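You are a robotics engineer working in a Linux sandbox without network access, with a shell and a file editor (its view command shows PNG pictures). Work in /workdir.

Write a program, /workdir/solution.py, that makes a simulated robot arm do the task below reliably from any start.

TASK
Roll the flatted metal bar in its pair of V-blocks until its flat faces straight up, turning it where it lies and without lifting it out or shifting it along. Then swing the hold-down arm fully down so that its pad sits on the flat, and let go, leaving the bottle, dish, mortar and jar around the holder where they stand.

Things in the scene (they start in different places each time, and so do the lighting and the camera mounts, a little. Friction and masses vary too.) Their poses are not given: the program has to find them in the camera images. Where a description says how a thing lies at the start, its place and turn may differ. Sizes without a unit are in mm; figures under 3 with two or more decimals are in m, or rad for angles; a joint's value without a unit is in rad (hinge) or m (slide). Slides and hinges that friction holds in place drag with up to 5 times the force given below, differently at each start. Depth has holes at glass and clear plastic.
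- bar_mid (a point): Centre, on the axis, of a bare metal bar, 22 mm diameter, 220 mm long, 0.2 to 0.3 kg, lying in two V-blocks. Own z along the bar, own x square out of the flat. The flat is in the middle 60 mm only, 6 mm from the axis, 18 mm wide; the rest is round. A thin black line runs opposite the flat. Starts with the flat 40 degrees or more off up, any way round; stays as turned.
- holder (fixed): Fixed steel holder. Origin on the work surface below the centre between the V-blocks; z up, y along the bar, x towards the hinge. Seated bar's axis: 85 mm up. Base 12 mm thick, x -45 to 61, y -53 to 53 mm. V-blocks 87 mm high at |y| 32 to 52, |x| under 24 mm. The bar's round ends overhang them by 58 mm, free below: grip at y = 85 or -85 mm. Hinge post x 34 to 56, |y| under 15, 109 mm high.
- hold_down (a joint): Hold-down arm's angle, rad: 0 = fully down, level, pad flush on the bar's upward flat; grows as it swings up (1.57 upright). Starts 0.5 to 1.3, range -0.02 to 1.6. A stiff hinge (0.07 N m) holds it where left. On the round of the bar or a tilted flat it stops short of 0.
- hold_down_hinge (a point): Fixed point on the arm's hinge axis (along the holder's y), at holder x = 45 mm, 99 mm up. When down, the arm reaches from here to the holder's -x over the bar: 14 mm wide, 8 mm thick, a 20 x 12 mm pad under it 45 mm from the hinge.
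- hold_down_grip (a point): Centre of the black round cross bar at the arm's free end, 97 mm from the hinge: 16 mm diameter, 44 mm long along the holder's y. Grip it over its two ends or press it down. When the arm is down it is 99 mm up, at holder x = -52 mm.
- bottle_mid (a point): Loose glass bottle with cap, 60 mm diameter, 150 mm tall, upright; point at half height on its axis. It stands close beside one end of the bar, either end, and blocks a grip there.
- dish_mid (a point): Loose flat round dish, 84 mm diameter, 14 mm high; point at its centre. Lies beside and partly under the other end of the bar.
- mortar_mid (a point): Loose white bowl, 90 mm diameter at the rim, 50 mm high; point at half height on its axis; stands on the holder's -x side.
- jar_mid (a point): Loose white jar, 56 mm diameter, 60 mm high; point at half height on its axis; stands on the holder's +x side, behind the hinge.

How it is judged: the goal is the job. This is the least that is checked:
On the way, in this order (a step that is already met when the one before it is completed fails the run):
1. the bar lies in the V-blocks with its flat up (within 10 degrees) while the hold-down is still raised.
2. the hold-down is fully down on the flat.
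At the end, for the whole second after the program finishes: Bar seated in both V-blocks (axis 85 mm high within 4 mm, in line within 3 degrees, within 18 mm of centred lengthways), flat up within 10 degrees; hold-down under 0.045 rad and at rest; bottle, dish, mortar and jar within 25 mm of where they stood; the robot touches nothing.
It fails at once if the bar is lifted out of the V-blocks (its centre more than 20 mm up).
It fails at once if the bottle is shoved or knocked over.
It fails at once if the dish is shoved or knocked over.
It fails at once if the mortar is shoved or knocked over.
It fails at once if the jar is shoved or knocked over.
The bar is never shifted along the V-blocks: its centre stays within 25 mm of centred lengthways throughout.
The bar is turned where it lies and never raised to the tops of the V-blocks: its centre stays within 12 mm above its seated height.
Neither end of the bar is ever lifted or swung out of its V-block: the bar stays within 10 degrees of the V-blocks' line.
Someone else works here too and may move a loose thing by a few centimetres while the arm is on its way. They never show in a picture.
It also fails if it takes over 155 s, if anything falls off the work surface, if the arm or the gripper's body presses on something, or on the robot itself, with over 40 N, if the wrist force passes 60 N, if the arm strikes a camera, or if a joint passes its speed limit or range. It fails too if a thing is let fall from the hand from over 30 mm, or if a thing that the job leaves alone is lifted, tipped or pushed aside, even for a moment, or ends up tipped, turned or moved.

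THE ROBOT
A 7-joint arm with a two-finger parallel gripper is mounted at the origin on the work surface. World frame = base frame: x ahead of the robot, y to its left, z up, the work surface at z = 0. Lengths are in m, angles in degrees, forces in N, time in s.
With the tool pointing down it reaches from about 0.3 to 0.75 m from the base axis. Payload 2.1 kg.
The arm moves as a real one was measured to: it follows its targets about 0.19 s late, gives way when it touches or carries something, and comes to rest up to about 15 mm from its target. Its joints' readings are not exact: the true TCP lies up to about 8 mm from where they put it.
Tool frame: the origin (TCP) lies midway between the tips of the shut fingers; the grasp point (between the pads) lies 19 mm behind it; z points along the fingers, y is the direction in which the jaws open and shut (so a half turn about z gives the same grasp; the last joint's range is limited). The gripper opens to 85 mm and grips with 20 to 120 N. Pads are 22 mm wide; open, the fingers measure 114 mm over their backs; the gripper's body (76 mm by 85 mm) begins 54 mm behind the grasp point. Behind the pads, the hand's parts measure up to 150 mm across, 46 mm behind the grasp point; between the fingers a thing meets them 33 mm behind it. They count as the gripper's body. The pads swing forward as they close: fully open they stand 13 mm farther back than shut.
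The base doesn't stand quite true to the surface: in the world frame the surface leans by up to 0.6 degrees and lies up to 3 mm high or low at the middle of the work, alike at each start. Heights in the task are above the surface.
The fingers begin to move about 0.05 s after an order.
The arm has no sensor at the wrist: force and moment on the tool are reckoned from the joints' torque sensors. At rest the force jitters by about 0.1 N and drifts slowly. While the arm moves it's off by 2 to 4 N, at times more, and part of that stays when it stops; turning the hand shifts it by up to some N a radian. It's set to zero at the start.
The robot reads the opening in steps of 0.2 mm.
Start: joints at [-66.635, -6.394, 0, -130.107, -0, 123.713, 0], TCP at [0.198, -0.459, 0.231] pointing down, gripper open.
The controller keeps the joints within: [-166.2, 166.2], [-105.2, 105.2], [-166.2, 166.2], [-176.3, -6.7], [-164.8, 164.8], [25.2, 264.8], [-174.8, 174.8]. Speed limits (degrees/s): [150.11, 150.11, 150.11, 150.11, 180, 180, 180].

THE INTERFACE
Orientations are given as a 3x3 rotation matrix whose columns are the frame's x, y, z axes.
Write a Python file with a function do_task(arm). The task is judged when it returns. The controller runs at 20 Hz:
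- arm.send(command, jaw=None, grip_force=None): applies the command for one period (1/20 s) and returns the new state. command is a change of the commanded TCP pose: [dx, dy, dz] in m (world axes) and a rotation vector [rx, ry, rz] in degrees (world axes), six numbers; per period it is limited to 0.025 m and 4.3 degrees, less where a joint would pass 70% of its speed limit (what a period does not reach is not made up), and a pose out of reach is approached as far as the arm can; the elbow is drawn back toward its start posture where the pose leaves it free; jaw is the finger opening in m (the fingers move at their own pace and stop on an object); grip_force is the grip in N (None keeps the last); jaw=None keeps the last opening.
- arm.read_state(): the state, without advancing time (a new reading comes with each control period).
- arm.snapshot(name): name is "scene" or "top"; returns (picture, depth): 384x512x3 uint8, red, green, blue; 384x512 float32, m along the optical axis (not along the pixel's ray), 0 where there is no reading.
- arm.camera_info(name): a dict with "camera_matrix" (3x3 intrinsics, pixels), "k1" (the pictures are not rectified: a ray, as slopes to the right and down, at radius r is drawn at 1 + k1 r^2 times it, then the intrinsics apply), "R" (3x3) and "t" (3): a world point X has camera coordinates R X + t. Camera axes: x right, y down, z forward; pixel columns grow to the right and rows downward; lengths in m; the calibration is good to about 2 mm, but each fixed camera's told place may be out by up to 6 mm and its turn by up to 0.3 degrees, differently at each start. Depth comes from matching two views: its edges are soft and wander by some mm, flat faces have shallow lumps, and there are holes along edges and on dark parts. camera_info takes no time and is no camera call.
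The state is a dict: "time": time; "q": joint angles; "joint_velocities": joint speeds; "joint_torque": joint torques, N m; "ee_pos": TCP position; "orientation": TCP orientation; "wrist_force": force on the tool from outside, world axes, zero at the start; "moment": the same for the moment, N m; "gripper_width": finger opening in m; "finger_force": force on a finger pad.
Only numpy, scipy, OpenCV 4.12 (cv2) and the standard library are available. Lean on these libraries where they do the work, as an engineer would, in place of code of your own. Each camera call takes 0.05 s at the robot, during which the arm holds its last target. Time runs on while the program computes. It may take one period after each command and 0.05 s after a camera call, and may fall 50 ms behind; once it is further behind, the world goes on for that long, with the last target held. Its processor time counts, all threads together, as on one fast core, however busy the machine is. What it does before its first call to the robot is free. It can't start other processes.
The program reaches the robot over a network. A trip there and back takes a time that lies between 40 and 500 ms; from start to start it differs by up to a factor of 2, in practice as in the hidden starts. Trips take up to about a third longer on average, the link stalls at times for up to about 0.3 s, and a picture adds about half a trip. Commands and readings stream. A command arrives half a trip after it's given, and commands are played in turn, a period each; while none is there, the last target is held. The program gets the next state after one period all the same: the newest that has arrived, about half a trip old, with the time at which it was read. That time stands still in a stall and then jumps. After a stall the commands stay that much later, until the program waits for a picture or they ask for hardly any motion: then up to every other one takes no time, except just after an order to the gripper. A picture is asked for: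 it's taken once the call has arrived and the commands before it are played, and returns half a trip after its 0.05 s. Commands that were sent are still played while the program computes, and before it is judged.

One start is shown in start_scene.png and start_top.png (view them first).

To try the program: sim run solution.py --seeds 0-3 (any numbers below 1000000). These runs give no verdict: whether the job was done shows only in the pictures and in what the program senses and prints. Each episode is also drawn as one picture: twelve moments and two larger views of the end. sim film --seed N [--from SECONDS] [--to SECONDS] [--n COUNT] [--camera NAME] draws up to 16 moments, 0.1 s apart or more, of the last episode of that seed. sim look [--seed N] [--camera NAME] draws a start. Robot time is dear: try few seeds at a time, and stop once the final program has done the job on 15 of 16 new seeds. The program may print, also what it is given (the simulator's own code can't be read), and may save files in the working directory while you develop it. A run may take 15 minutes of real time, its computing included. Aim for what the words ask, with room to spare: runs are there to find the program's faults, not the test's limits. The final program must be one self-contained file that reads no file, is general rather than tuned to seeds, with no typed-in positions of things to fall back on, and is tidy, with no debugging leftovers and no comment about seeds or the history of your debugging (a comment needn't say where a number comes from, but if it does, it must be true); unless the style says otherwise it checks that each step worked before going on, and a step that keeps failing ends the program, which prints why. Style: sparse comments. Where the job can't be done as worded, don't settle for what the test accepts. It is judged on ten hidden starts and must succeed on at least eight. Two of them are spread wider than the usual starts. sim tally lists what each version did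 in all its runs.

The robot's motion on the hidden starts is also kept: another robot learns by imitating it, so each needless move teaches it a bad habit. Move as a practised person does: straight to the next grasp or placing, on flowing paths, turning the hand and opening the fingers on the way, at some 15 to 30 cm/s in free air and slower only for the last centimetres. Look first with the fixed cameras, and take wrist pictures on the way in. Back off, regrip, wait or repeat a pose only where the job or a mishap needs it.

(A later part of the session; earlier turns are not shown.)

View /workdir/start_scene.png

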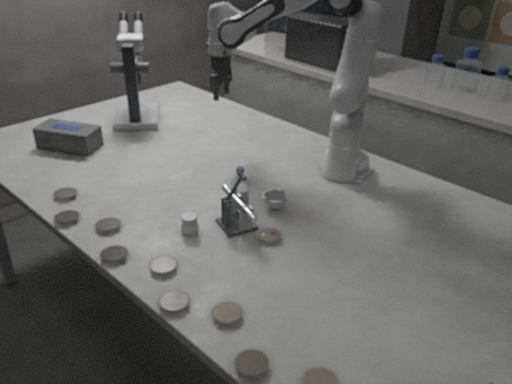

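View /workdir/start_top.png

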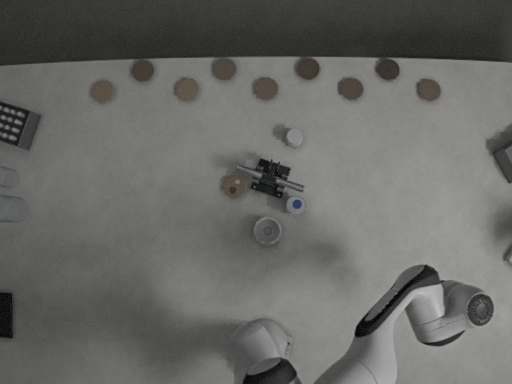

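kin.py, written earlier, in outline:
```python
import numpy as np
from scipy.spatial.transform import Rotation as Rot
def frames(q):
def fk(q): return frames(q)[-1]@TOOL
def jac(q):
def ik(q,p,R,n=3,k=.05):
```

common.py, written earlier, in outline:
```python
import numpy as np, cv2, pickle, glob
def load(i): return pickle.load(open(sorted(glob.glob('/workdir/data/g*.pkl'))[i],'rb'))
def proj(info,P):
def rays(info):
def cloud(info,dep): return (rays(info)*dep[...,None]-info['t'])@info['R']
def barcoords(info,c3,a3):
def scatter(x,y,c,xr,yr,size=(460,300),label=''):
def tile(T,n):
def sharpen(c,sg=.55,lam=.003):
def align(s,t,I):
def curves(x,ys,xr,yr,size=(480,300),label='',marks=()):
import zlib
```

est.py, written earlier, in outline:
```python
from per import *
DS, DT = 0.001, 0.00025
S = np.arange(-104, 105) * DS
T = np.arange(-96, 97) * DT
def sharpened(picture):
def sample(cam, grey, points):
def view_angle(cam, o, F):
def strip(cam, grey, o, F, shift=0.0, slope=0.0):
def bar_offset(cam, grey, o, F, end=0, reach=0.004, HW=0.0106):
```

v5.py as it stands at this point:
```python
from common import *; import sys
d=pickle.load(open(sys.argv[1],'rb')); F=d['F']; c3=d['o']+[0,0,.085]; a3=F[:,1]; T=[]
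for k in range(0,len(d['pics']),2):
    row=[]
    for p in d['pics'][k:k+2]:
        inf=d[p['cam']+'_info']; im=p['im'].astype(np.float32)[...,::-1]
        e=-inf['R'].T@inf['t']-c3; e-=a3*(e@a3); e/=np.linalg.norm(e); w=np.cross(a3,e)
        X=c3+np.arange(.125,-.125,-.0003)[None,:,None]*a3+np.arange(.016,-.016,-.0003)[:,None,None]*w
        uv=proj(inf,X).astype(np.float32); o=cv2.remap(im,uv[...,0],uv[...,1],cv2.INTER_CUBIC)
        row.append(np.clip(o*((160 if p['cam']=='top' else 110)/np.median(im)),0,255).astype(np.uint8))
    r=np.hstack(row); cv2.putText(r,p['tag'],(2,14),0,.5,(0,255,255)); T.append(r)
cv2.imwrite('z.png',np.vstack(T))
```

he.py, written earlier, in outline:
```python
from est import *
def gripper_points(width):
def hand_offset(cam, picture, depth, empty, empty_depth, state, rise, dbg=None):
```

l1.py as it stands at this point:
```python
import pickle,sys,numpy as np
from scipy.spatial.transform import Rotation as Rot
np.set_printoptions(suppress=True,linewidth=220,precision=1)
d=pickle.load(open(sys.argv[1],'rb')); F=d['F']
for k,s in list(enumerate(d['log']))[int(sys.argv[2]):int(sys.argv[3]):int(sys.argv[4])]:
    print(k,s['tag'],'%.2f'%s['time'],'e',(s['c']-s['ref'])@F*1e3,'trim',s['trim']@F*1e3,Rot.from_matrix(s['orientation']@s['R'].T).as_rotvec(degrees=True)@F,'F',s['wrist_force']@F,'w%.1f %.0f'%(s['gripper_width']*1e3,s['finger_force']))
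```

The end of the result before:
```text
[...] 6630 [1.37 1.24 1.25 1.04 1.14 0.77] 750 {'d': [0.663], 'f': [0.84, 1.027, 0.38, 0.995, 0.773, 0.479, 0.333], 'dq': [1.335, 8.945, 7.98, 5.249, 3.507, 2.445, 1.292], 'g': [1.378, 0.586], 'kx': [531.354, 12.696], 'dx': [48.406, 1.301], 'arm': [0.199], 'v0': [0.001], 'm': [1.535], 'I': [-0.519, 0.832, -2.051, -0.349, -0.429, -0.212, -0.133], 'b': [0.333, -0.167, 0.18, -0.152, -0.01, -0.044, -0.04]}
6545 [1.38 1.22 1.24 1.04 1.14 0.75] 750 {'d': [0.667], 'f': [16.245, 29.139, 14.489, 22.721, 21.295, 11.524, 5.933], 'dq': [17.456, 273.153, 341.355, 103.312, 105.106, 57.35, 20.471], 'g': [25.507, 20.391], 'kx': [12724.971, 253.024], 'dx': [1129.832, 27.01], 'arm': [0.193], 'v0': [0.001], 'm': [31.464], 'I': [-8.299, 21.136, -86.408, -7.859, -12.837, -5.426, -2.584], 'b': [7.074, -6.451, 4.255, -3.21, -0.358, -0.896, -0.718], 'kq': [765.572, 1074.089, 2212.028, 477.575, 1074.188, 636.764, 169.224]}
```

```bash
cd /workdir; cat > k3.py <<'E'
from kin import *; from common import rd
L=rd('data/id.z')['log']; qm=np.radians([s['q'] for s in L])
for mode in ('const','motion'):
  for k in (0,.001,.003,.01,.02,.05,.1):
    q=Q0.copy();Q=[]
    for s in L: q,e=ik(q,s['p'],s['R'],1,k if mode=='const' else k*min(1,10*np.abs(q-Q[-2]).max()/.05) if len(Q)>2 else 0); Q.append(q)
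    E=np.degrees(np.array(Q)[:-16]-qm[16:]); print(mode,k,np.sqrt((E**2).mean(0)).round(1))
print(np.degrees(qm[::100]).round())
E
python3 k3.py
cat > v5.py <<'E'
from common import *; from est import *; import sys
d=rd(sys.argv[1]) if sys.argv[1].endswith('z') else pickle.load(open(sys.argv[1],'rb')); cam=Camera(d['top_info']); R=[]
for p in d['pics']:
    if p['cam']!='top' or p['tag'] in('hover','open'): continue
    g=sharpened(p['im']); img=strip(cam,g,d['o'],d['F']).T[::-1][32:-32]; im=cv2.cvtColor(cv2.resize(np.clip(img*190/np.median(g),0,255).astype(np.uint8),None,fx=3,fy=1),cv2.COLOR_GRAY2BGR); im[[64-44,64+44],::8]=(0,0,255)
    cv2.putText(im,p['tag'],(2,14),0,.5,(0,255,255)); R.append(im)
    if p['tag']=='start': R+=[im*0]*2
cv2.imwrite('z.png',tile(R,3))
E
python3 v5.py data/s2_583.pkl
```

View /workdir/z.png

```text
const 0 [33.6  3.8 36.8  2.6  7.9  4.9  5.8]
const 0.001 [29.9  3.2 32.9  2.6  7.   4.3  5.2]
const 0.003 [28.6  3.1 31.4  2.6  6.7  4.1  5. ]
const 0.01 [28.5  3.  31.1  2.6  6.4  4.   4.8]
const 0.02 [28.9  3.  31.3  2.6  6.2  4.   4.6]
const 0.05 [29.6  2.9 31.8  2.5  5.9  3.9  4.4]
const 0.1 [29.9  2.8 32.   2.5  5.8  3.9  4.3]
motion 0 [33.6  3.8 36.8  2.6  7.9  4.9  5.8]
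motion 0.001 [30.7  3.3 33.7  2.6  7.2  4.4  5.3]
motion 0.003 [29.1  3.1 32.   2.6  6.8  4.1  5.1]
motion 0.01 [28.6  3.1 31.3  2.6  6.5  4.1  4.9]
motion 0.02 [28.7  3.  31.2  2.6  6.3  4.   4.7]
motion 0.05 [29.5  2.9 31.7  2.5  6.   4.   4.4]
motion 0.1 [29.9  2.8 32.   2.5  5.8  3.9  4.4]
[[ -67.   -6.    0. -130.    0.  124.   -0.]
 [ -43.    1.    8. -122.   37.  103.   53.]
 [ -35.   26.    2.  -91.   29.   71.   84.]
 [ -36.  -11.   -3. -146.   78.  123.   -7.]
 [ -37.   26.    4.  -90.   28.   71.   85.]
 [ -40.   -2.    3. -114.   37.   95.   59.]
 [ -21.   10.   10. -108.   29.  105.   59.]
 [ -13.    6.    3. -114.   32.  110.   54.]
 [ -20.   -1.    9. -129.   57.  130.   23.]
 [ -11.   29.    3.  -80.   21.   77.   78.]
 [ -19.   10.    9. -101.   26.   99.   63.]
 [ -15.   -3.    5. -122.    6.  117.   75.]
 [  -3.    6.    4. -112.    0.  119.   -8.]
 [  35.    9.    2. -113.  -36.   95.  -26.]
 [  30.   36.   -5.  -73.  -14.   58.  -71.]
 [  46.    3.   -3. -129.  -59.  102.   12.]
 [  32.   36.   -6.  -73.  -13.   58.  -72.]
 [  40.   12.   -8. -104.  -26.   86.  -42.]
 [  23.    6.  -10. -116.  -37.  113.  -67.]
 [  15.   22.    0.  -94.  -33.   85.  -88.]
 [  13.   -8.   -5. -142.  -92.  145.   -0.]
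 [  18.   30.   -3.  -84.  -32.   76.  -95.]
 [  21.    1.   -6. -112.  -37.  106.  -72.]]
```

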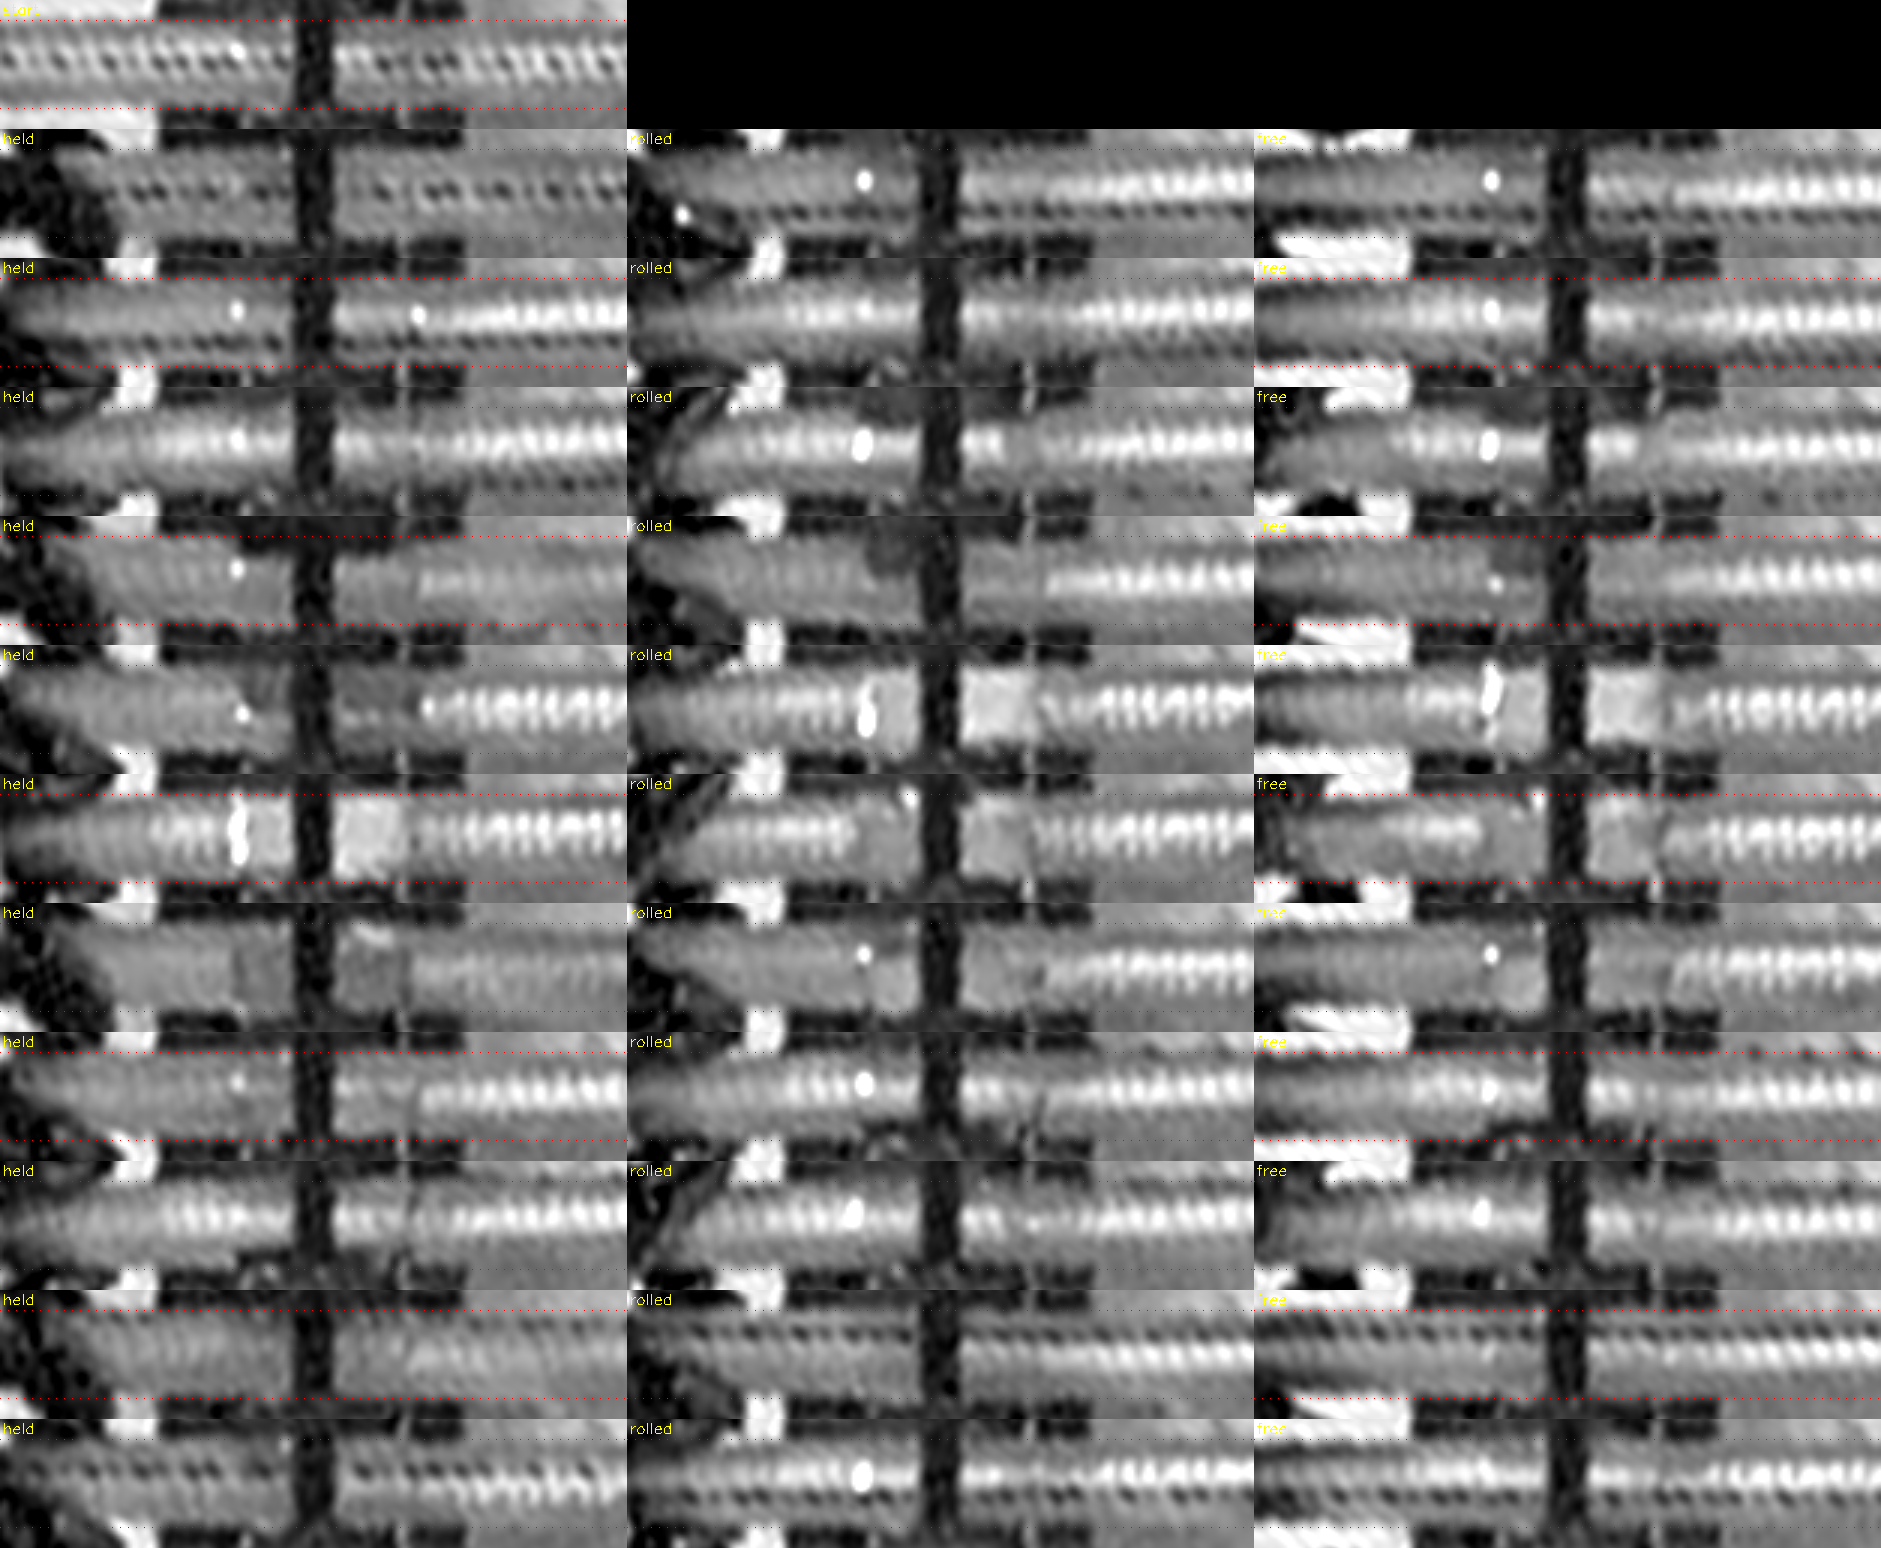

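```bash
cd /workdir; cat > k3.py <<'E'
from kin import *; from common import rd; import pickle
for L in (rd('data/id.z')['log'],pickle.load(open('data/s2_583.pkl','rb'))['log']):
 qm=np.radians([s['q'] for s in L])
 for w in ([0,0,1,0,0,0,0],[0,1,1,1,0,0,0],[0,1,1,1,1,1,0]):
  for k in (.01,.02,.05,.1):
    q=Q0.copy();Q=[]
    for s in L:
        T,J=jac(q); e=np.r_[s['p']-T[:3,3],Rot.from_matrix(s['R']@T[:3,:3].T).as_rotvec()]; Ji=np.linalg.pinv(J)
        q=q+Ji@e+(np.eye(7)-Ji@J)@((Q0-q)*w)*k; Q.append(q)
    E=np.degrees(np.array(Q)[:-16]-qm[16:]); print(w,k,np.sqrt((E**2).mean(0)).round(1))
E
python3 k3.py
```

```text
[0, 0, 1, 0, 0, 0, 0] 0.01 [5.8 1.8 6.4 2.4 1.9 1.7 2. ]
[0, 0, 1, 0, 0, 0, 0] 0.02 [5.  1.8 5.5 2.4 1.8 1.7 1.9]
[0, 0, 1, 0, 0, 0, 0] 0.05 [5.  1.8 5.6 2.4 1.8 1.7 1.9]
[0, 0, 1, 0, 0, 0, 0] 0.1 [5.3 1.8 5.9 2.4 1.8 1.7 2. ]
[0, 1, 1, 1, 0, 0, 0] 0.01 [5.4 1.8 6.  2.4 1.8 1.7 2. ]
[0, 1, 1, 1, 0, 0, 0] 0.02 [4.5 1.8 5.  2.4 1.7 1.7 1.9]
[0, 1, 1, 1, 0, 0, 0] 0.05 [4.5 1.8 4.9 2.4 1.7 1.7 1.9]
[0, 1, 1, 1, 0, 0, 0] 0.1 [4.9 1.8 5.3 2.4 1.7 1.7 1.9]
[0, 1, 1, 1, 1, 1, 0] 0.01 [4.4 1.8 4.7 2.4 1.6 1.6 1.8]
[0, 1, 1, 1, 1, 1, 0] 0.02 [1.7 1.8 1.8 2.4 1.4 1.6 1.8]
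[0, 1, 1, 1, 1, 1, 0] 0.05 [1.9 1.8 2.  2.4 1.4 1.6 1.8]
[0, 1, 1, 1, 1, 1, 0] 0.1 [3.7 1.8 4.  2.4 1.6 1.6 1.9]
[0, 0, 1, 0, 0, 0, 0] 0.01 [12.2  1.9 13.4  2.   7.3  4.4  5.7]
[0, 0, 1, 0, 0, 0, 0] 0.02 [13.7  1.9 15.1  2.   7.9  4.7  5.9]
[0, 0, 1, 0, 0, 0, 0] 0.05 [14.7  2.  16.1  2.   8.2  5.   6. ]
[0, 0, 1, 0, 0, 0, 0] 0.1 [15.2  2.  16.6  2.   8.2  5.1  6. ]
[0, 1, 1, 1, 0, 0, 0] 0.01 [11.6  1.9 12.8  2.   7.1  4.2  5.6]
[0, 1, 1, 1, 0, 0, 0] 0.02 [12.7  1.9 14.   2.   7.4  4.5  5.8]
[0, 1, 1, 1, 0, 0, 0] 0.05 [13.9  2.  15.1  1.9  7.6  4.7  5.8]
[0, 1, 1, 1, 0, 0, 0] 0.1 [14.6  2.  15.8  1.9  7.7  4.9  5.8]
[0, 1, 1, 1, 1, 1, 0] 0.01 [4.8 1.  5.  1.9 3.3 2.8 4.8]
[0, 1, 1, 1, 1, 1, 0] 0.02 [2.2 1.1 2.3 1.8 3.3 2.4 4.8]
[0, 1, 1, 1, 1, 1, 0] 0.05 [1.8 1.4 2.1 1.8 3.7 2.3 4.9]
[0, 1, 1, 1, 1, 1, 0] 0.1 [3.6 1.6 4.1 1.8 4.  2.6 5. ]
```

```bash
cd /workdir; cat > mot.py <<'E'
from he import *

DT_CONTROL = 0.05
PAD = 0.019
LINKS = [(0, 0.333, 0), (0, 0, -1), (0, 0.316, 1), (0.0825, 0, 1), (-0.0825, 0.384, -1), (0, 0, 1), (0.088, 0.2807, 1)]
Q_LOW = np.radians([-166.2, -105.2, -166.2, -176.3, -164.8, 25.2, -174.8])
Q_HIGH = np.radians([166.2, 105.2, 166.2, -6.7, 164.8, 264.8, 174.8])
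Q_REST = np.radians([-66.635, -6.394, 0, -130.107, 0, 123.713, 0])
ELBOW_PULL = 0.033 * np.array([0, 1, 1, 1, 1, 1, 0])
JOINT_K, TOOL_K = np.diag([40, 30, 50, 25, 35, 25, 10]), np.repeat([400, 15], 3)
JOINT_D, TOOL_D = np.diag([3, 6.7, 7, 5.7, 3.4, 2.1, 1.1]), np.repeat([37, 2], 3)
JOINT_FRICTION = np.array([0.83, 1.13, 0.35, 0.87, 0.9, 0.65, 0.4])
SAG_FORCE = 1.6

def turn(vector):
    return cv2.Rodrigues(np.asarray(vector, float))[0]

def turn_between(a, b):
    return Rot.from_matrix(b @ a.T).as_rotvec()

def kinematics(q):
    pose, frames = np.eye(4), []
    for (a, d, sa), c, s in zip(LINKS, np.cos(q), np.sin(q)):
        ca = 1 - abs(sa)
        pose = pose @ [[c, -s, 0, a], [s * ca, c * ca, -sa, -sa * d], [s * sa, c * sa, ca, ca * d], [0, 0, 0, 1]]
        frames.append(pose)
    frames = np.array(frames)
    axes, places = frames[:, :3, 2], frames[:, :3, 3]
    return places, pose[:3, :3], np.hstack([np.cross(axes, places[-1] - places), axes]).T

def follow(q, tcp, R):
    """One period of the controller's inverse kinematics."""
    places, now, J = kinematics(q)
    inverse = J.T @ np.linalg.inv(J @ J.T + 1e-5 * np.eye(6))
    pull = ELBOW_PULL * (Q_REST - q)
    return q + inverse @ (np.r_[tcp - places[-1], turn_between(now, R)] - J @ pull) + pull

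def lead(q, speed):
    """How far the target must run ahead for the soft arm to be on its path."""
    _, R, J = kinematics(q)
    flange = J.copy()
    flange[:3] += np.cross(0.174 * R[:, 2], J[3:].T).T
    stiffness = flange.T * TOOL_K @ flange + JOINT_K
    damping = flange.T * TOOL_D @ flange + JOINT_D
    drag = damping @ speed + JOINT_FRICTION * np.tanh(speed / 0.02) + SAG_FORCE * J[2]
    return J @ np.linalg.solve(stiffness, drag)

def ease(u, ramp=0.3):
    """Progress along a move that speeds up and slows down smoothly."""
    if u > 0.5:
        return 1 - ease(1 - u, ramp)
    if u < ramp:
        return (u - ramp / np.pi * np.sin(np.pi * u / ramp)) / 2 / (1 - ramp)
    return (u - ramp / 2) / (1 - ramp)

class Robot:
    def __init__(self, arm):
        self.arm, self.state = arm, arm.read_state()
        self.sent = self.state["ee_pos"], self.state["orientation"]
        self.q = np.radians(self.state["q"])
        self.offset, self.trim, self.gain = np.zeros(3), np.zeros(3), np.zeros((3, 3))
        self.point, self.R = self.grasp_point(), self.state["orientation"]
        self.trail, self.error = [self.point], np.zeros(3)
        self.log=[]; self.pics=[]; self.tag=''

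    def grasp_point(self):
        return self.state["ee_pos"] - PAD * self.state["orientation"][:, 2] + self.offset

    def step(self, point=None, R=None, jaw=None, force=None):
        if point is not None:
            self.point, self.R = point, R
        tcp = self.point + PAD * self.R[:, 2] - self.offset
        q = follow(self.q, tcp, self.R)
        ahead, self.q = lead(q, (q - self.q) / DT_CONTROL), q
        shift = tcp + ahead[:3] + self.trim - self.sent[0]
        spin = turn_between(self.sent[1], turn(ahead[3:]) @ self.R)
        shift *= 0.024 / max(0.024, np.linalg.norm(shift))
        spin *= 0.073 / max(0.073, np.linalg.norm(spin))
        self.sent = self.sent[0] + shift, turn(spin) @ self.sent[1]
        self.state = self.arm.send(np.r_[shift, np.degrees(spin)], jaw, force)
        self.trail = self.trail[-22:] + [self.point]
        starts, legs = np.array(self.trail[:-1]) - self.grasp_point(), np.diff(self.trail, axis=0)
        misses = starts + legs * np.clip(-(starts * legs).sum(1) / ((legs ** 2).sum(1) + 1e-12), 0, 1)[:, None]
        self.error = min(misses, key=np.linalg.norm)
        self.trim = np.clip(self.trim + DT_CONTROL * self.gain @ self.error, -0.02, 0.02)
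        self.log.append(dict(self.state,p=self.sent[0],R=self.sent[1],ref=self.point,Rref=self.R,c=self.grasp_point(),trim=self.trim,tag=self.tag,jaw=jaw,qm=q))

    def move(self, path, seconds, jaw=None):
        count = int(np.ceil(seconds / DT_CONTROL))
        for i in range(1, count + 1):
            self.step(*path(ease(i / count)), jaw)

    def hold(self, seconds):
        for _ in range(round(seconds / DT_CONTROL)):
            self.step()

    def look(self, name="top"):
        picture = self.arm.snapshot(name)
        self.state = self.arm.read_state()
        self.pics.append(dict(cam=name,im=picture[0],dep=picture[1],tag=self.tag,st=self.state,k=len(self.log)))
        return picture

    def recalibrate(self, offset):
        self.point = self.point + offset - self.offset
        self.trail, self.offset = [self.point], offset

def dump(robot,name,**kw):
    import pickle,zlib
    for i,p in enumerate(robot.pics):
        if i>1:
            p['dep']=p['dep'].copy() if p['tag'] in('hover','open','end') else None
    open('/workdir/data/%s.z'%name,'wb').write(zlib.compress(pickle.dumps(dict(kw,log=robot.log,pics=robot.pics,top_info=robot.arm.camera_info('top'),scene_info=robot.arm.camera_info('scene'))),1))
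E
cat > exp_body.py <<'E'
def grip_pose(o,F,end,beta,roll,back=0):
    b=np.radians(beta); z=np.array([0,-end*np.cos(b),-np.sin(b)]); y=np.array([end,0,0.])
    R=F@Rot.from_euler('y',roll,degrees=True).as_matrix()@np.c_[np.cross(y,z),y,z]
    return o+F@[0,end*.087,BAR_Z]-R[:,2]*back,R
def do_task(arm):
    A=Robot(arm); cam=Camera(arm.camera_info('top')); A.tag='start'; im0,dep0=A.look(); A.look('scene')
    o,F,q,b,_=find_holder(cam,im0,dep0); o,F,_=base_fit(cam,sharpened(im0),o,F); end=-int(np.sign(b[1])); beta=50
    G=lambda roll,back=0: grip_pose(o,F,end,beta,roll,back)
    lo,hi=-50,40
    sg=1 if int(o[0]*1000)%2 else -1
    r0=lo if sg>0 else hi
    try:
        p0,R0=A.point,A.R; p1,R1=G(r0,.06); R9=grip_pose(o,F,end,90,0)[1]; a=turn_between(R0,R9)[2]
        if a<-1.8:a+=2*np.pi
        tl=turn_between(turn(UP*a)@R0,R1); tl=(turn(UP*a)@R0).T@tl
        A.tag='fly'
        c1=p0+UP*.08+(p1-p0)*.3; c2=p1-R1[:,2]*.08+UP*.17
        A.move(lambda u:(p0*(1-u)**3+3*u*(1-u)**2*c1+3*u*u*(1-u)*c2+p1*u**3,turn(UP*a*u)@R0@turn(tl*u*u)),5,.05)
        A.tag='hover';A.hold(.15);im,dep=A.look()
        off,ql,zd=hand_offset(cam,im,dep,im0,dep0,A.state,o[2]); print('off',(off@F).round(4),ql,zd,end,q,o,sg); A.recalibrate(off); A.gain=.9*np.eye(3); p1=A.point
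        A.tag='in';A.move(lambda u:(p1+(G(r0)[0]-p1)*u,R1),1.1); A.hold(.5); A.tag='open';A.look()
        for k in range(4):
            A.tag='close';A.gain=np.zeros((3,3)); r=r0
            for w in np.arange(.042,.016,-.002): A.step(jaw=w,force=60)
            A.step(jaw=0);A.hold(.3); A.tag='held';A.look(); A.gain=.7*np.outer(F[:,1],F[:,1]); A.trim=A.trim-UP*.004
            for j in range(5):
                A.tag='roll';A.move(lambda u:G(r+sg*18*u),.9); r+=sg*18; A.hold(.15); A.tag='rolled';A.look()
            A.gain=np.zeros((3,3));A.tag='release';A.step(jaw=.05);A.hold(.1);A.trim=A.trim+UP*.004;A.hold(.1);A.tag='free';A.look();A.gain=.9*np.eye(3)
            if k<3: A.tag='back';A.move(lambda u:G(r-sg*90*u),2.4);A.hold(.5)
    finally:
        dump(A,'e3_%d'%int(o[0]*1000),o=o,F=F,end=end,q=q,off=A.offset)
E
cat per.py est.py he.py mot.py exp_body.py | grep -v '^from \(per\|est\|he\) ' > exp.py; sim run exp.py --seeds 6-7; ls data/e3*
sed -i "s/^d=pickle.load(open(sys.argv\[1\],'rb'))/from common import rd; d=rd(sys.argv[1])/; s/s\['R'\]/s['Rref']/; s/%.0f'%/%.2f'%/" l1.py; python3 l1.py data/e3_53*.z 0 140 5;  python3 l1.py data/e3_53*.z 140 160 1; python3 l1.py data/e3_53*.z 160 345 4
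```

```text
seed 6: ran (70.28 s, 0.41 s of it while the program computed)
  peaks (forces smoothed over 0.04 s; joint_speed as a share of its limit): {'wrist_N': 7.0, 'joint_speed': 0.46}
  printed:
    off [ 0.0246  0.015  -0.0014] 0.2825254201889038 0.001563666988997525 1 0.8620789482002764 [ 0.53252426  0.04887816 -0.00160547] -1
seed 7: ran (70.45 s, 0.48 s of it while the program computed)
  peaks (forces smoothed over 0.04 s; joint_speed as a share of its limit): {'wrist_N': 5.95, 'joint_speed': 0.53}
  printed:
    off [-0.0015 -0.0057 -0.0021] 0.6025410294532776 -0.004946414663986853 -1 0.9336731846952889 [ 0.4452044   0.02719099 -0.00206963] 1
seed 6 drawn, picture: /workdir/pics/film_18_6.png
seed 7 drawn, picture: /workdir/pics/film_18_7.png
2 run
data/e3_445.z
data/e3_532.z
0 fly 1.49 e [ 0.  0. -0.] trim [0. 0. 0.] [ 0.  0. -0.] F [-0.   0.2  0.2] w85.3 0.00
5 fly 1.73 e [-0.8 -1.7 -0.3] trim [0. 0. 0.] [ 0.   0.  -0.4] F [0.  0.2 0.2] w85.3 0.00
10 fly 1.99 e [ -4.6 -10.   -2.1] trim [0. 0. 0.] [-0.   0.  -2.4] F [0.  0.2 0.1] w85.3 0.00
15 fly 2.24 e [-13.9 -29.8  -5.9] trim [0. 0. 0.] [-0.1  0.1 -7. ] F [-0.2  0.2  0.1] w54.0 0.00
20 fly 2.50 e [-28.7 -61.3 -11.2] trim [0. 0. 0.] [ -0.5   0.2 -13.1] F [-0.1 -1.5 -0.5] w49.9 0.00
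25 fly 2.74 e [-45.7 -97.9 -15.9] trim [0. 0. 0.] [ -1.4   0.2 -19.5] F [-1.3 -1.7  0.4] w49.9 0.00
30 fly 2.99 e [ -61.9 -131.4  -17.9] trim [0. 0. 0.] [ -2.5  -0.1 -24.4] F [-1.4 -1.9  0.7] w49.9 0.00
35 fly 3.23 e [ -72.9 -154.5  -16.1] trim [0. 0. 0.] [ -3.8  -1.  -27.2] F [-1.3 -0.2 -0.2] w49.9 0.00
40 fly 3.48 e [ -77.8 -163.3  -10.9] trim [0. 0. 0.] [ -5.   -2.4 -27.9] F [-3.1 -1.3  1.2] w49.9 0.00
45 fly 3.73 e [ -79.4 -165.    -4.1] trim [0. 0. 0.] [ -5.6  -4.3 -28.2] F [-5.1 -1.2  1. ] w49.9 0.00
50 fly 3.99 e [ -78.5 -163.7    3.1] trim [0. 0. 0.] [ -5.6  -6.4 -28.5] F [-6.6 -2.3  0.1] w49.9 0.00
55 fly 4.25 e [ -72.7 -155.2   11.8] trim [0. 0. 0.] [ -4.8  -8.4 -28.5] F [-6.  -2.3  0.7] w49.9 0.00
60 fly 4.49 e [ -67.2 -144.6   23.1] trim [0. 0. 0.] [ -3.6 -10.5 -29.1] F [-5.4 -4.1 -0.2] w49.9 0.00
65 fly 4.74 e [ -58.5 -127.3   36.1] trim [0. 0. 0.] [ -1.6 -12.4 -29.4] F [-7.3 -3.7  1.3] w49.9 0.00
70 fly 5.00 e [ -45.9 -103.8   50.1] trim [0. 0. 0.] [  1.1 -13.7 -29.3] F [-8.8 -5.4  2.6] w49.9 0.00
75 fly 5.25 e [-31.  -77.2  64.3] trim [0. 0. 0.] [  4.1 -14.4 -29.2] F [-7.2 -5.8  3.5] w49.9 0.00
80 fly 5.50 e [-18.3 -47.7  71.2] trim [0. 0. 0.] [  6.5 -12.8 -27.4] F [-6.3 -7.1  6.6] w49.9 0.00
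85 fly 5.75 e [-36.9 -25.8  33.9] trim [0. 0. 0.] [  3.5  -4.4 -22.5] F [-6.6 -4.7  5.9] w49.9 0.00
90 fly 6.00 e [-24.6 -12.7   0.1] trim [0. 0. 0.] [  2.9  -3.9 -19.2] F [-9.4 -4.4 -3.7] w49.9 0.00
95 fly 6.23 e [ -1.2 -20.5  75.2] trim [0. 0. 0.] [  4.9  -9.6 -19.6] F [-5.1 -6.2  4.7] w49.9 0.00
100 hover 6.49 e [ -8.7 -26.2  85.6] trim [0. 0. 0.] [  4.5  -8.  -17.8] F [-5.5 -7.9  5.3] w49.9 0.00
105 in 7.60 e [-45.2 -45.4  67.4] trim [ 6.2  6.3 -9. ] [  1.   1. -18.] F [-3.8 -7.7  4.8] w49.9 0.00
110 in 7.83 e [-30.7 -30.6  76.4] trim [ 14.6  14.6 -19.8] [  0.9   1.  -18. ] F [-3.5 -7.4  5.2] w49.9 0.00
115 in 8.08 e [-13.3 -13.4  87.2] trim [ 18.   20.  -19.8] [  1.   1. -18.] F [-3.6 -7.3  5.9] w49.9 0.00
120 in 8.35 e [ -9.7  -2.5 102.7] trim [ 17.8  22.2 -19.8] [ -0.1   3.2 -18.7] F [-4.5 -5.3  3.3] w49.9 0.00
125 in 8.60 e [-1.  -2.  89.3] trim [ 17.8  22.2 -19.8] [  0.2   2.1 -18.8] F [-4.8 -5.7  6.5] w49.9 0.00
130 in 8.83 e [-12.  -12.7  69.3] trim [ 17.8  22.2 -19.8] [ -0.5   2.6 -18.5] F [-4.6 -6.   5.1] w49.9 0.00
135 close 9.96 e [-26.  -24.1  71.9] trim [ 17.8  22.2 -19.8] [ -1.4   3.1 -19.2] F [-3.8 -8.8  3.1] w49.9 0.00
140 close 10.21 e [-25.9 -24.2  72. ] trim [ 17.8  22.2 -19.8] [ -1.4   3.1 -19.3] F [-3.8 -8.6  3.3] w49.9 0.00
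141 close 10.26 e [-25.9 -24.2  71.9] trim [ 17.8  22.2 -19.8] [ -1.4   3.1 -19.3] F [-3.7 -8.6  3.2] w49.9 0.00
142 close 10.30 e [-25.9 -24.2  71.9] trim [ 17.8  22.2 -19.8] [ -1.4   3.1 -19.3] F [-3.7 -8.5  3.3] w49.9 0.00
143 close 10.35 e [-25.9 -24.2  71.9] trim [ 17.8  22.2 -19.8] [ -1.4   3.1 -19.3] F [-3.8 -8.5  3.2] w49.9 0.00
144 close 10.39 e [-25.9 -24.2  71.9] trim [ 17.8  22.2 -19.8] [ -1.4   3.1 -19.3] F [-3.8 -8.6  3.2] w49.9 0.00
145 close 10.43 e [-25.9 -24.2  71.9] trim [ 17.8  22.2 -19.8] [ -1.4   3.1 -19.3] F [-3.8 -8.6  3.3] w49.9 0.00
146 close 10.50 e [-25.9 -24.2  71.9] trim [ 17.8  22.2 -19.8] [ -1.4   3.1 -19.3] F [-3.9 -8.6  3.3] w47.5 0.00
147 close 10.56 e [-25.9 -24.2  72. ] trim [ 17.8  22.2 -19.8] [ -1.4   3.1 -19.3] F [-3.9 -8.5  3.2] w40.5 0.00
148 close 10.60 e [-26.  -24.2  71.9] trim [ 17.8  22.2 -19.8] [ -1.4   3.1 -19.3] F [-3.9 -8.5  3.3] w39.5 0.00
149 close 10.66 e [-26.  -24.2  72. ] trim [ 17.8  22.2 -19.8] [ -1.4   3.1 -19.3] F [-4.1 -8.5  3.5] w36.8 0.00
150 close 10.71 e [-26.  -24.2  72. ] trim [ 17.8  22.2 -19.8] [ -1.4   3.1 -19.3] F [-4.2 -8.6  3.5] w34.9 0.00
151 close 10.75 e [-26.  -24.2  72. ] trim [ 17.8  22.2 -19.8] [ -1.4   3.1 -19.3] F [-4.3 -8.5  3.4] w33.5 0.00
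152 close 10.80 e [-26.  -24.2  72. ] trim [ 17.8  22.2 -19.8] [ -1.5   3.1 -19.4] F [-4.3 -8.4  3.4] w31.5 0.00
153 close 10.84 e [-26.  -24.1  72. ] trim [ 17.8  22.2 -19.8] [ -1.5   3.1 -19.4] F [-4.1 -8.5  3.5] w30.1 0.00
154 close 10.89 e [-26.1 -24.1  72. ] trim [ 17.8  22.2 -19.8] [ -1.5   3.1 -19.4] F [-4.3 -8.5  3.4] w28.0 0.00
155 roll 11.78 e [-26.3 -23.7  72.3] trim [ 17.8  22.2 -19.8] [ -1.6   3.  -19.6] F [-4.1 -8.7  3.7] w0.0 0.00
156 roll 11.85 e [-26.3 -23.7  72.3] trim [ 17.8  22.2 -19.8] [ -1.6   3.2 -19.6] F [-4.  -8.7  3.7] w0.0 0.00
157 roll 11.88 e [-26.3 -23.7  72.3] trim [ 17.8  22.2 -19.8] [ -1.5   3.9 -19.6] F [-4.1 -8.7  3.6] w0.0 0.00
158 roll 11.92 e [-26.3 -23.8  72.3] trim [ 17.8  22.2 -19.8] [ -1.3   4.9 -19.6] F [-4.1 -8.8  3.6] w0.0 0.00
159 roll 11.99 e [-26.3 -23.8  72.3] trim [ 17.8  22.2 -19.8] [ -1.1   6.2 -19.7] F [-4.2 -8.8  3.6] w0.0 0.00
160 roll 12.05 e [-26.3 -23.8  72.3] trim [ 17.8  22.2 -19.8] [ -0.8   7.6 -19.7] F [-4.1 -8.7  3.6] w0.0 0.00
164 roll 12.24 e [-26.3 -23.8  72.3] trim [ 17.8  22.2 -19.8] [  0.2  13.3 -19.7] F [-4.2 -8.7  3.6] w0.0 0.00
168 roll 12.44 e [-25.7 -23.6  71.6] trim [ 17.8  22.2 -19.8] [  1.2  18.6 -19.7] F [-4.1 -8.1  4.5] w0.0 0.00
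172 roll 12.64 e [-16.7 -21.9  61.2] trim [ 17.8  22.2 -19.8] [  3.2  15.9 -19.3] F [-4.8 -8.7  3.6] w0.0 0.00
176 roll 13.70 e [-27.7 -19.9  75.6] trim [ 17.8  22.2 -19.8] [  5.8   3.  -19.5] F [-3.9 -7.4  2.2] w0.0 0.00
180 roll 13.90 e [-27.8 -20.   75.7] trim [ 17.8  22.2 -19.8] [  6.3   6.3 -19.3] F [-3.9 -7.5  2.3] w0.0 0.00
184 roll 14.09 e [-27.8 -20.   75.7] trim [ 17.8  22.2 -19.8] [  7.3  11.9 -19. ] F [-3.9 -7.4  2.1] w0.0 0.00
188 roll 14.29 e [-27.8 -20.   75.7] trim [ 17.8  22.2 -19.8] [  8.2  17.6 -18.7] F [-3.9 -7.4  2.2] w0.0 0.00
192 roll 14.48 e [-21.9 -19.1  69.6] trim [ 17.8  22.2 -19.8] [  9.5  18.4 -18.2] F [-6.3 -7.3  4.3] w0.0 0.00
196 roll 14.69 e [-17.5 -19.3  65.5] trim [ 17.8  22.2 -19.8] [ 10.4  12.2 -17.6] F [-6.4 -7.5  4. ] w0.0 0.00
200 roll 15.73 e [-27.9 -20.9  76.3] trim [ 17.8  22.2 -19.8] [ 11.6   4.8 -16.6] F [-4.  -5.9  2.2] w0.0 0.00
204 roll 15.92 e [-27.9 -20.9  76.3] trim [ 17.8  22.2 -19.8] [ 12.4  10.3 -16. ] F [-3.8 -6.   2.1] w0.0 0.00
208 roll 16.14 e [-27.9 -20.9  76.3] trim [ 17.8  22.2 -19.8] [ 13.2  16.  -15.4] F [-3.8 -6.   2.1] w0.0 0.00
212 roll 16.33 e [-23.5 -19.7  73.5] trim [ 17.8  22.2 -19.8] [ 14.4  18.7 -14.7] F [-6.2 -6.5  3.4] w0.0 0.00
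216 roll 16.53 e [-19.9 -20.6  70.1] trim [ 17.8  22.2 -19.8] [ 14.8  13.3 -13.9] F [-6.  -6.6  2.8] w0.0 0.00
220 roll 17.60 e [-27.5 -20.8  78.4] trim [ 17.8  22.2 -19.8] [ 16.    3.5 -12.7] F [-5.5 -6.3 -0.8] w0.0 0.00
224 roll 17.82 e [-27.5 -20.9  78.4] trim [ 17.8  22.2 -19.8] [ 16.6   8.7 -12. ] F [-5.5 -6.2 -0.8] w0.0 0.00
228 roll 18.02 e [-27.5 -20.9  78.4] trim [ 17.8  22.2 -19.8] [ 17.2  14.3 -11.2] F [-5.4 -6.2 -0.8] w0.0 0.00
232 roll 18.22 e [-26.4 -19.9  77.6] trim [ 17.8  22.2 -19.8] [ 18.   19.1 -10.2] F [-5.3 -5.6  1.2] w0.0 0.00
236 roll 18.40 e [-21.8 -21.6  74.7] trim [ 17.8  22.2 -19.8] [18.  15.2 -9.1] F [-5.9 -5.8  2. ] w0.0 0.00
240 roll 19.44 e [-28.2 -20.9  79. ] trim [ 17.8  22.2 -19.8] [19.4  2.8 -7.8] F [-4.4 -6.5 -0.9] w0.0 0.00
244 roll 19.65 e [-28.2 -21.   79. ] trim [ 17.8  22.2 -19.8] [19.7  7.2 -7.1] F [-4.5 -6.6 -0.9] w0.0 0.00
248 roll 19.83 e [-28.2 -21.   79. ] trim [ 17.8  22.2 -19.8] [20.1 12.8 -6.1] F [-4.4 -6.6 -0.9] w0.0 0.00
252 roll 20.06 e [-28.2 -20.7  79. ] trim [ 17.8  22.2 -19.8] [20.4 18.3 -5.1] F [-4.3 -6.3 -1.2] w0.0 0.00
256 roll 20.15 e [-26.2 -20.6  79.5] trim [ 17.8  22.2 -19.8] [20.2 19.2 -4.2] F [-4.4 -5.3  0.3] w0.0 0.00
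260 release 21.44 e [-31.  -20.   79.6] trim [ 17.8  22.2 -19.8] [20.9  2.6 -1.6] F [-4.4 -7.9 -2.1] w0.0 0.00
264 release 21.62 e [-31.1 -20.   79.6] trim [ 17.8  22.2 -15.8] [20.9  2.6 -1.6] F [-4.4 -7.8 -2. ] w0.0 0.00
268 back 22.66 e [-30.5 -19.8  84.2] trim [ 17.8  22.2 -19.8] [20.9  1.9 -1.7] F [-5.8 -7.4 -3.1] w49.9 0.00
272 back 22.88 e [-30.5 -19.8  84.2] trim [ 17.8  22.2 -19.8] [20.8 -2.1 -2.5] F [-5.9 -7.3 -3. ] w49.9 0.00
276 back 23.04 e [-30.5 -19.8  84.2] trim [ 17.8  22.2 -19.8] [ 20.6 -10.4  -4. ] F [-5.8 -7.3 -3. ] w49.9 0.00
280 back 23.26 e [-30.8 -20.4  83.9] trim [ 17.8  22.2 -19.8] [ 20.1 -20.6  -5.9] F [-6.1 -7.6 -2.1] w49.9 0.00
284 back 23.48 e [-32.5 -21.6  85. ] trim [ 17.8  22.2 -19.8] [ 18.3 -27.   -8. ] F [-5.4 -7.3 -2. ] w49.9 0.00
288 back 23.68 e [-32.5 -20.8  88.3] trim [ 17.8  22.2 -19.8] [ 16.4 -29.7 -11.1] F [-6.1 -7.9 -0.5] w49.9 0.00
292 back 23.88 e [-31.4 -23.   91.3] trim [ 17.8  22.2 -19.8] [ 13.7 -29.8 -14.3] F [-5.5 -6.2 -2.5] w49.9 0.00
296 back 24.07 e [-31.1 -24.8  91.8] trim [ 17.8  22.2 -19.8] [ 10.6 -29.5 -16.8] F [-4.8 -7.   0.5] w49.9 0.00
300 back 24.24 e [-32.1 -25.5  91.1] trim [ 17.8  22.2 -19.8] [  7.4 -31.  -18.6] F [-5.7 -7.4  1.3] w49.9 0.00
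304 back 24.46 e [-33.5 -25.9  90.5] trim [ 17.8  22.2 -19.8] [  3.9 -27.4 -19.8] F [-5.3 -8.1  2.4] w49.9 0.00
308 back 24.67 e [-35.1 -25.8  90.4] trim [ 17.8  22.2 -19.8] [  1.2 -19.8 -20.5] F [-4.4 -7.5  3.2] w49.9 0.00
312 back 24.88 e [-36.7 -25.3  90.5] trim [ 17.8  22.2 -19.8] [ -0.9  -9.  -21. ] F [-4.  -8.2  4.2] w49.9 0.00
316 back 25.07 e [-34.5 -26.8  88. ] trim [ 17.8  22.2 -19.8] [ -2.9  -0.2 -21. ] F [-4.7 -6.5  6. ] w49.9 0.00
320 back 25.27 e [-31.8 -26.1  81.1] trim [ 17.8  22.2 -19.8] [ -3.6   4.  -20.6] F [-5.6 -6.3  6.7] w49.9 0.00
324 close 25.48 e [-29.6 -24.6  76.8] trim [ 17.8  22.2 -19.8] [ -3.3   4.5 -20.3] F [-5.3 -6.2  7.5] w49.9 0.00
328 close 25.66 e [-27.6 -23.1  74.8] trim [ 17.8  22.2 -19.8] [ -2.8   4.  -20. ] F [-4.8 -5.7  5.7] w49.9 0.00
332 close 25.87 e [-27.2 -22.2  74.4] trim [ 17.8  22.2 -19.8] [ -2.7   3.9 -19.9] F [-4.8 -6.3  5.7] w49.9 0.00
336 close 26.04 e [-27.1 -22.   74.2] trim [ 17.8  22.2 -19.8] [ -2.6   3.9 -19.8] F [-5.  -6.6  5.5] w40.9 0.00
340 close 26.27 e [-27.1 -21.8  74.1] trim [ 17.8  22.2 -19.8] [ -2.6   3.9 -19.8] F [-4.9 -6.6  5.5] w31.5 0.00
344 roll 27.33 e [-26.6 -22.2  74.3] trim [ 17.8  22.2 -19.8] [ -2.6   4.1 -19.8] F [-5.  -6.5  5.6] w0.0 0.00
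```

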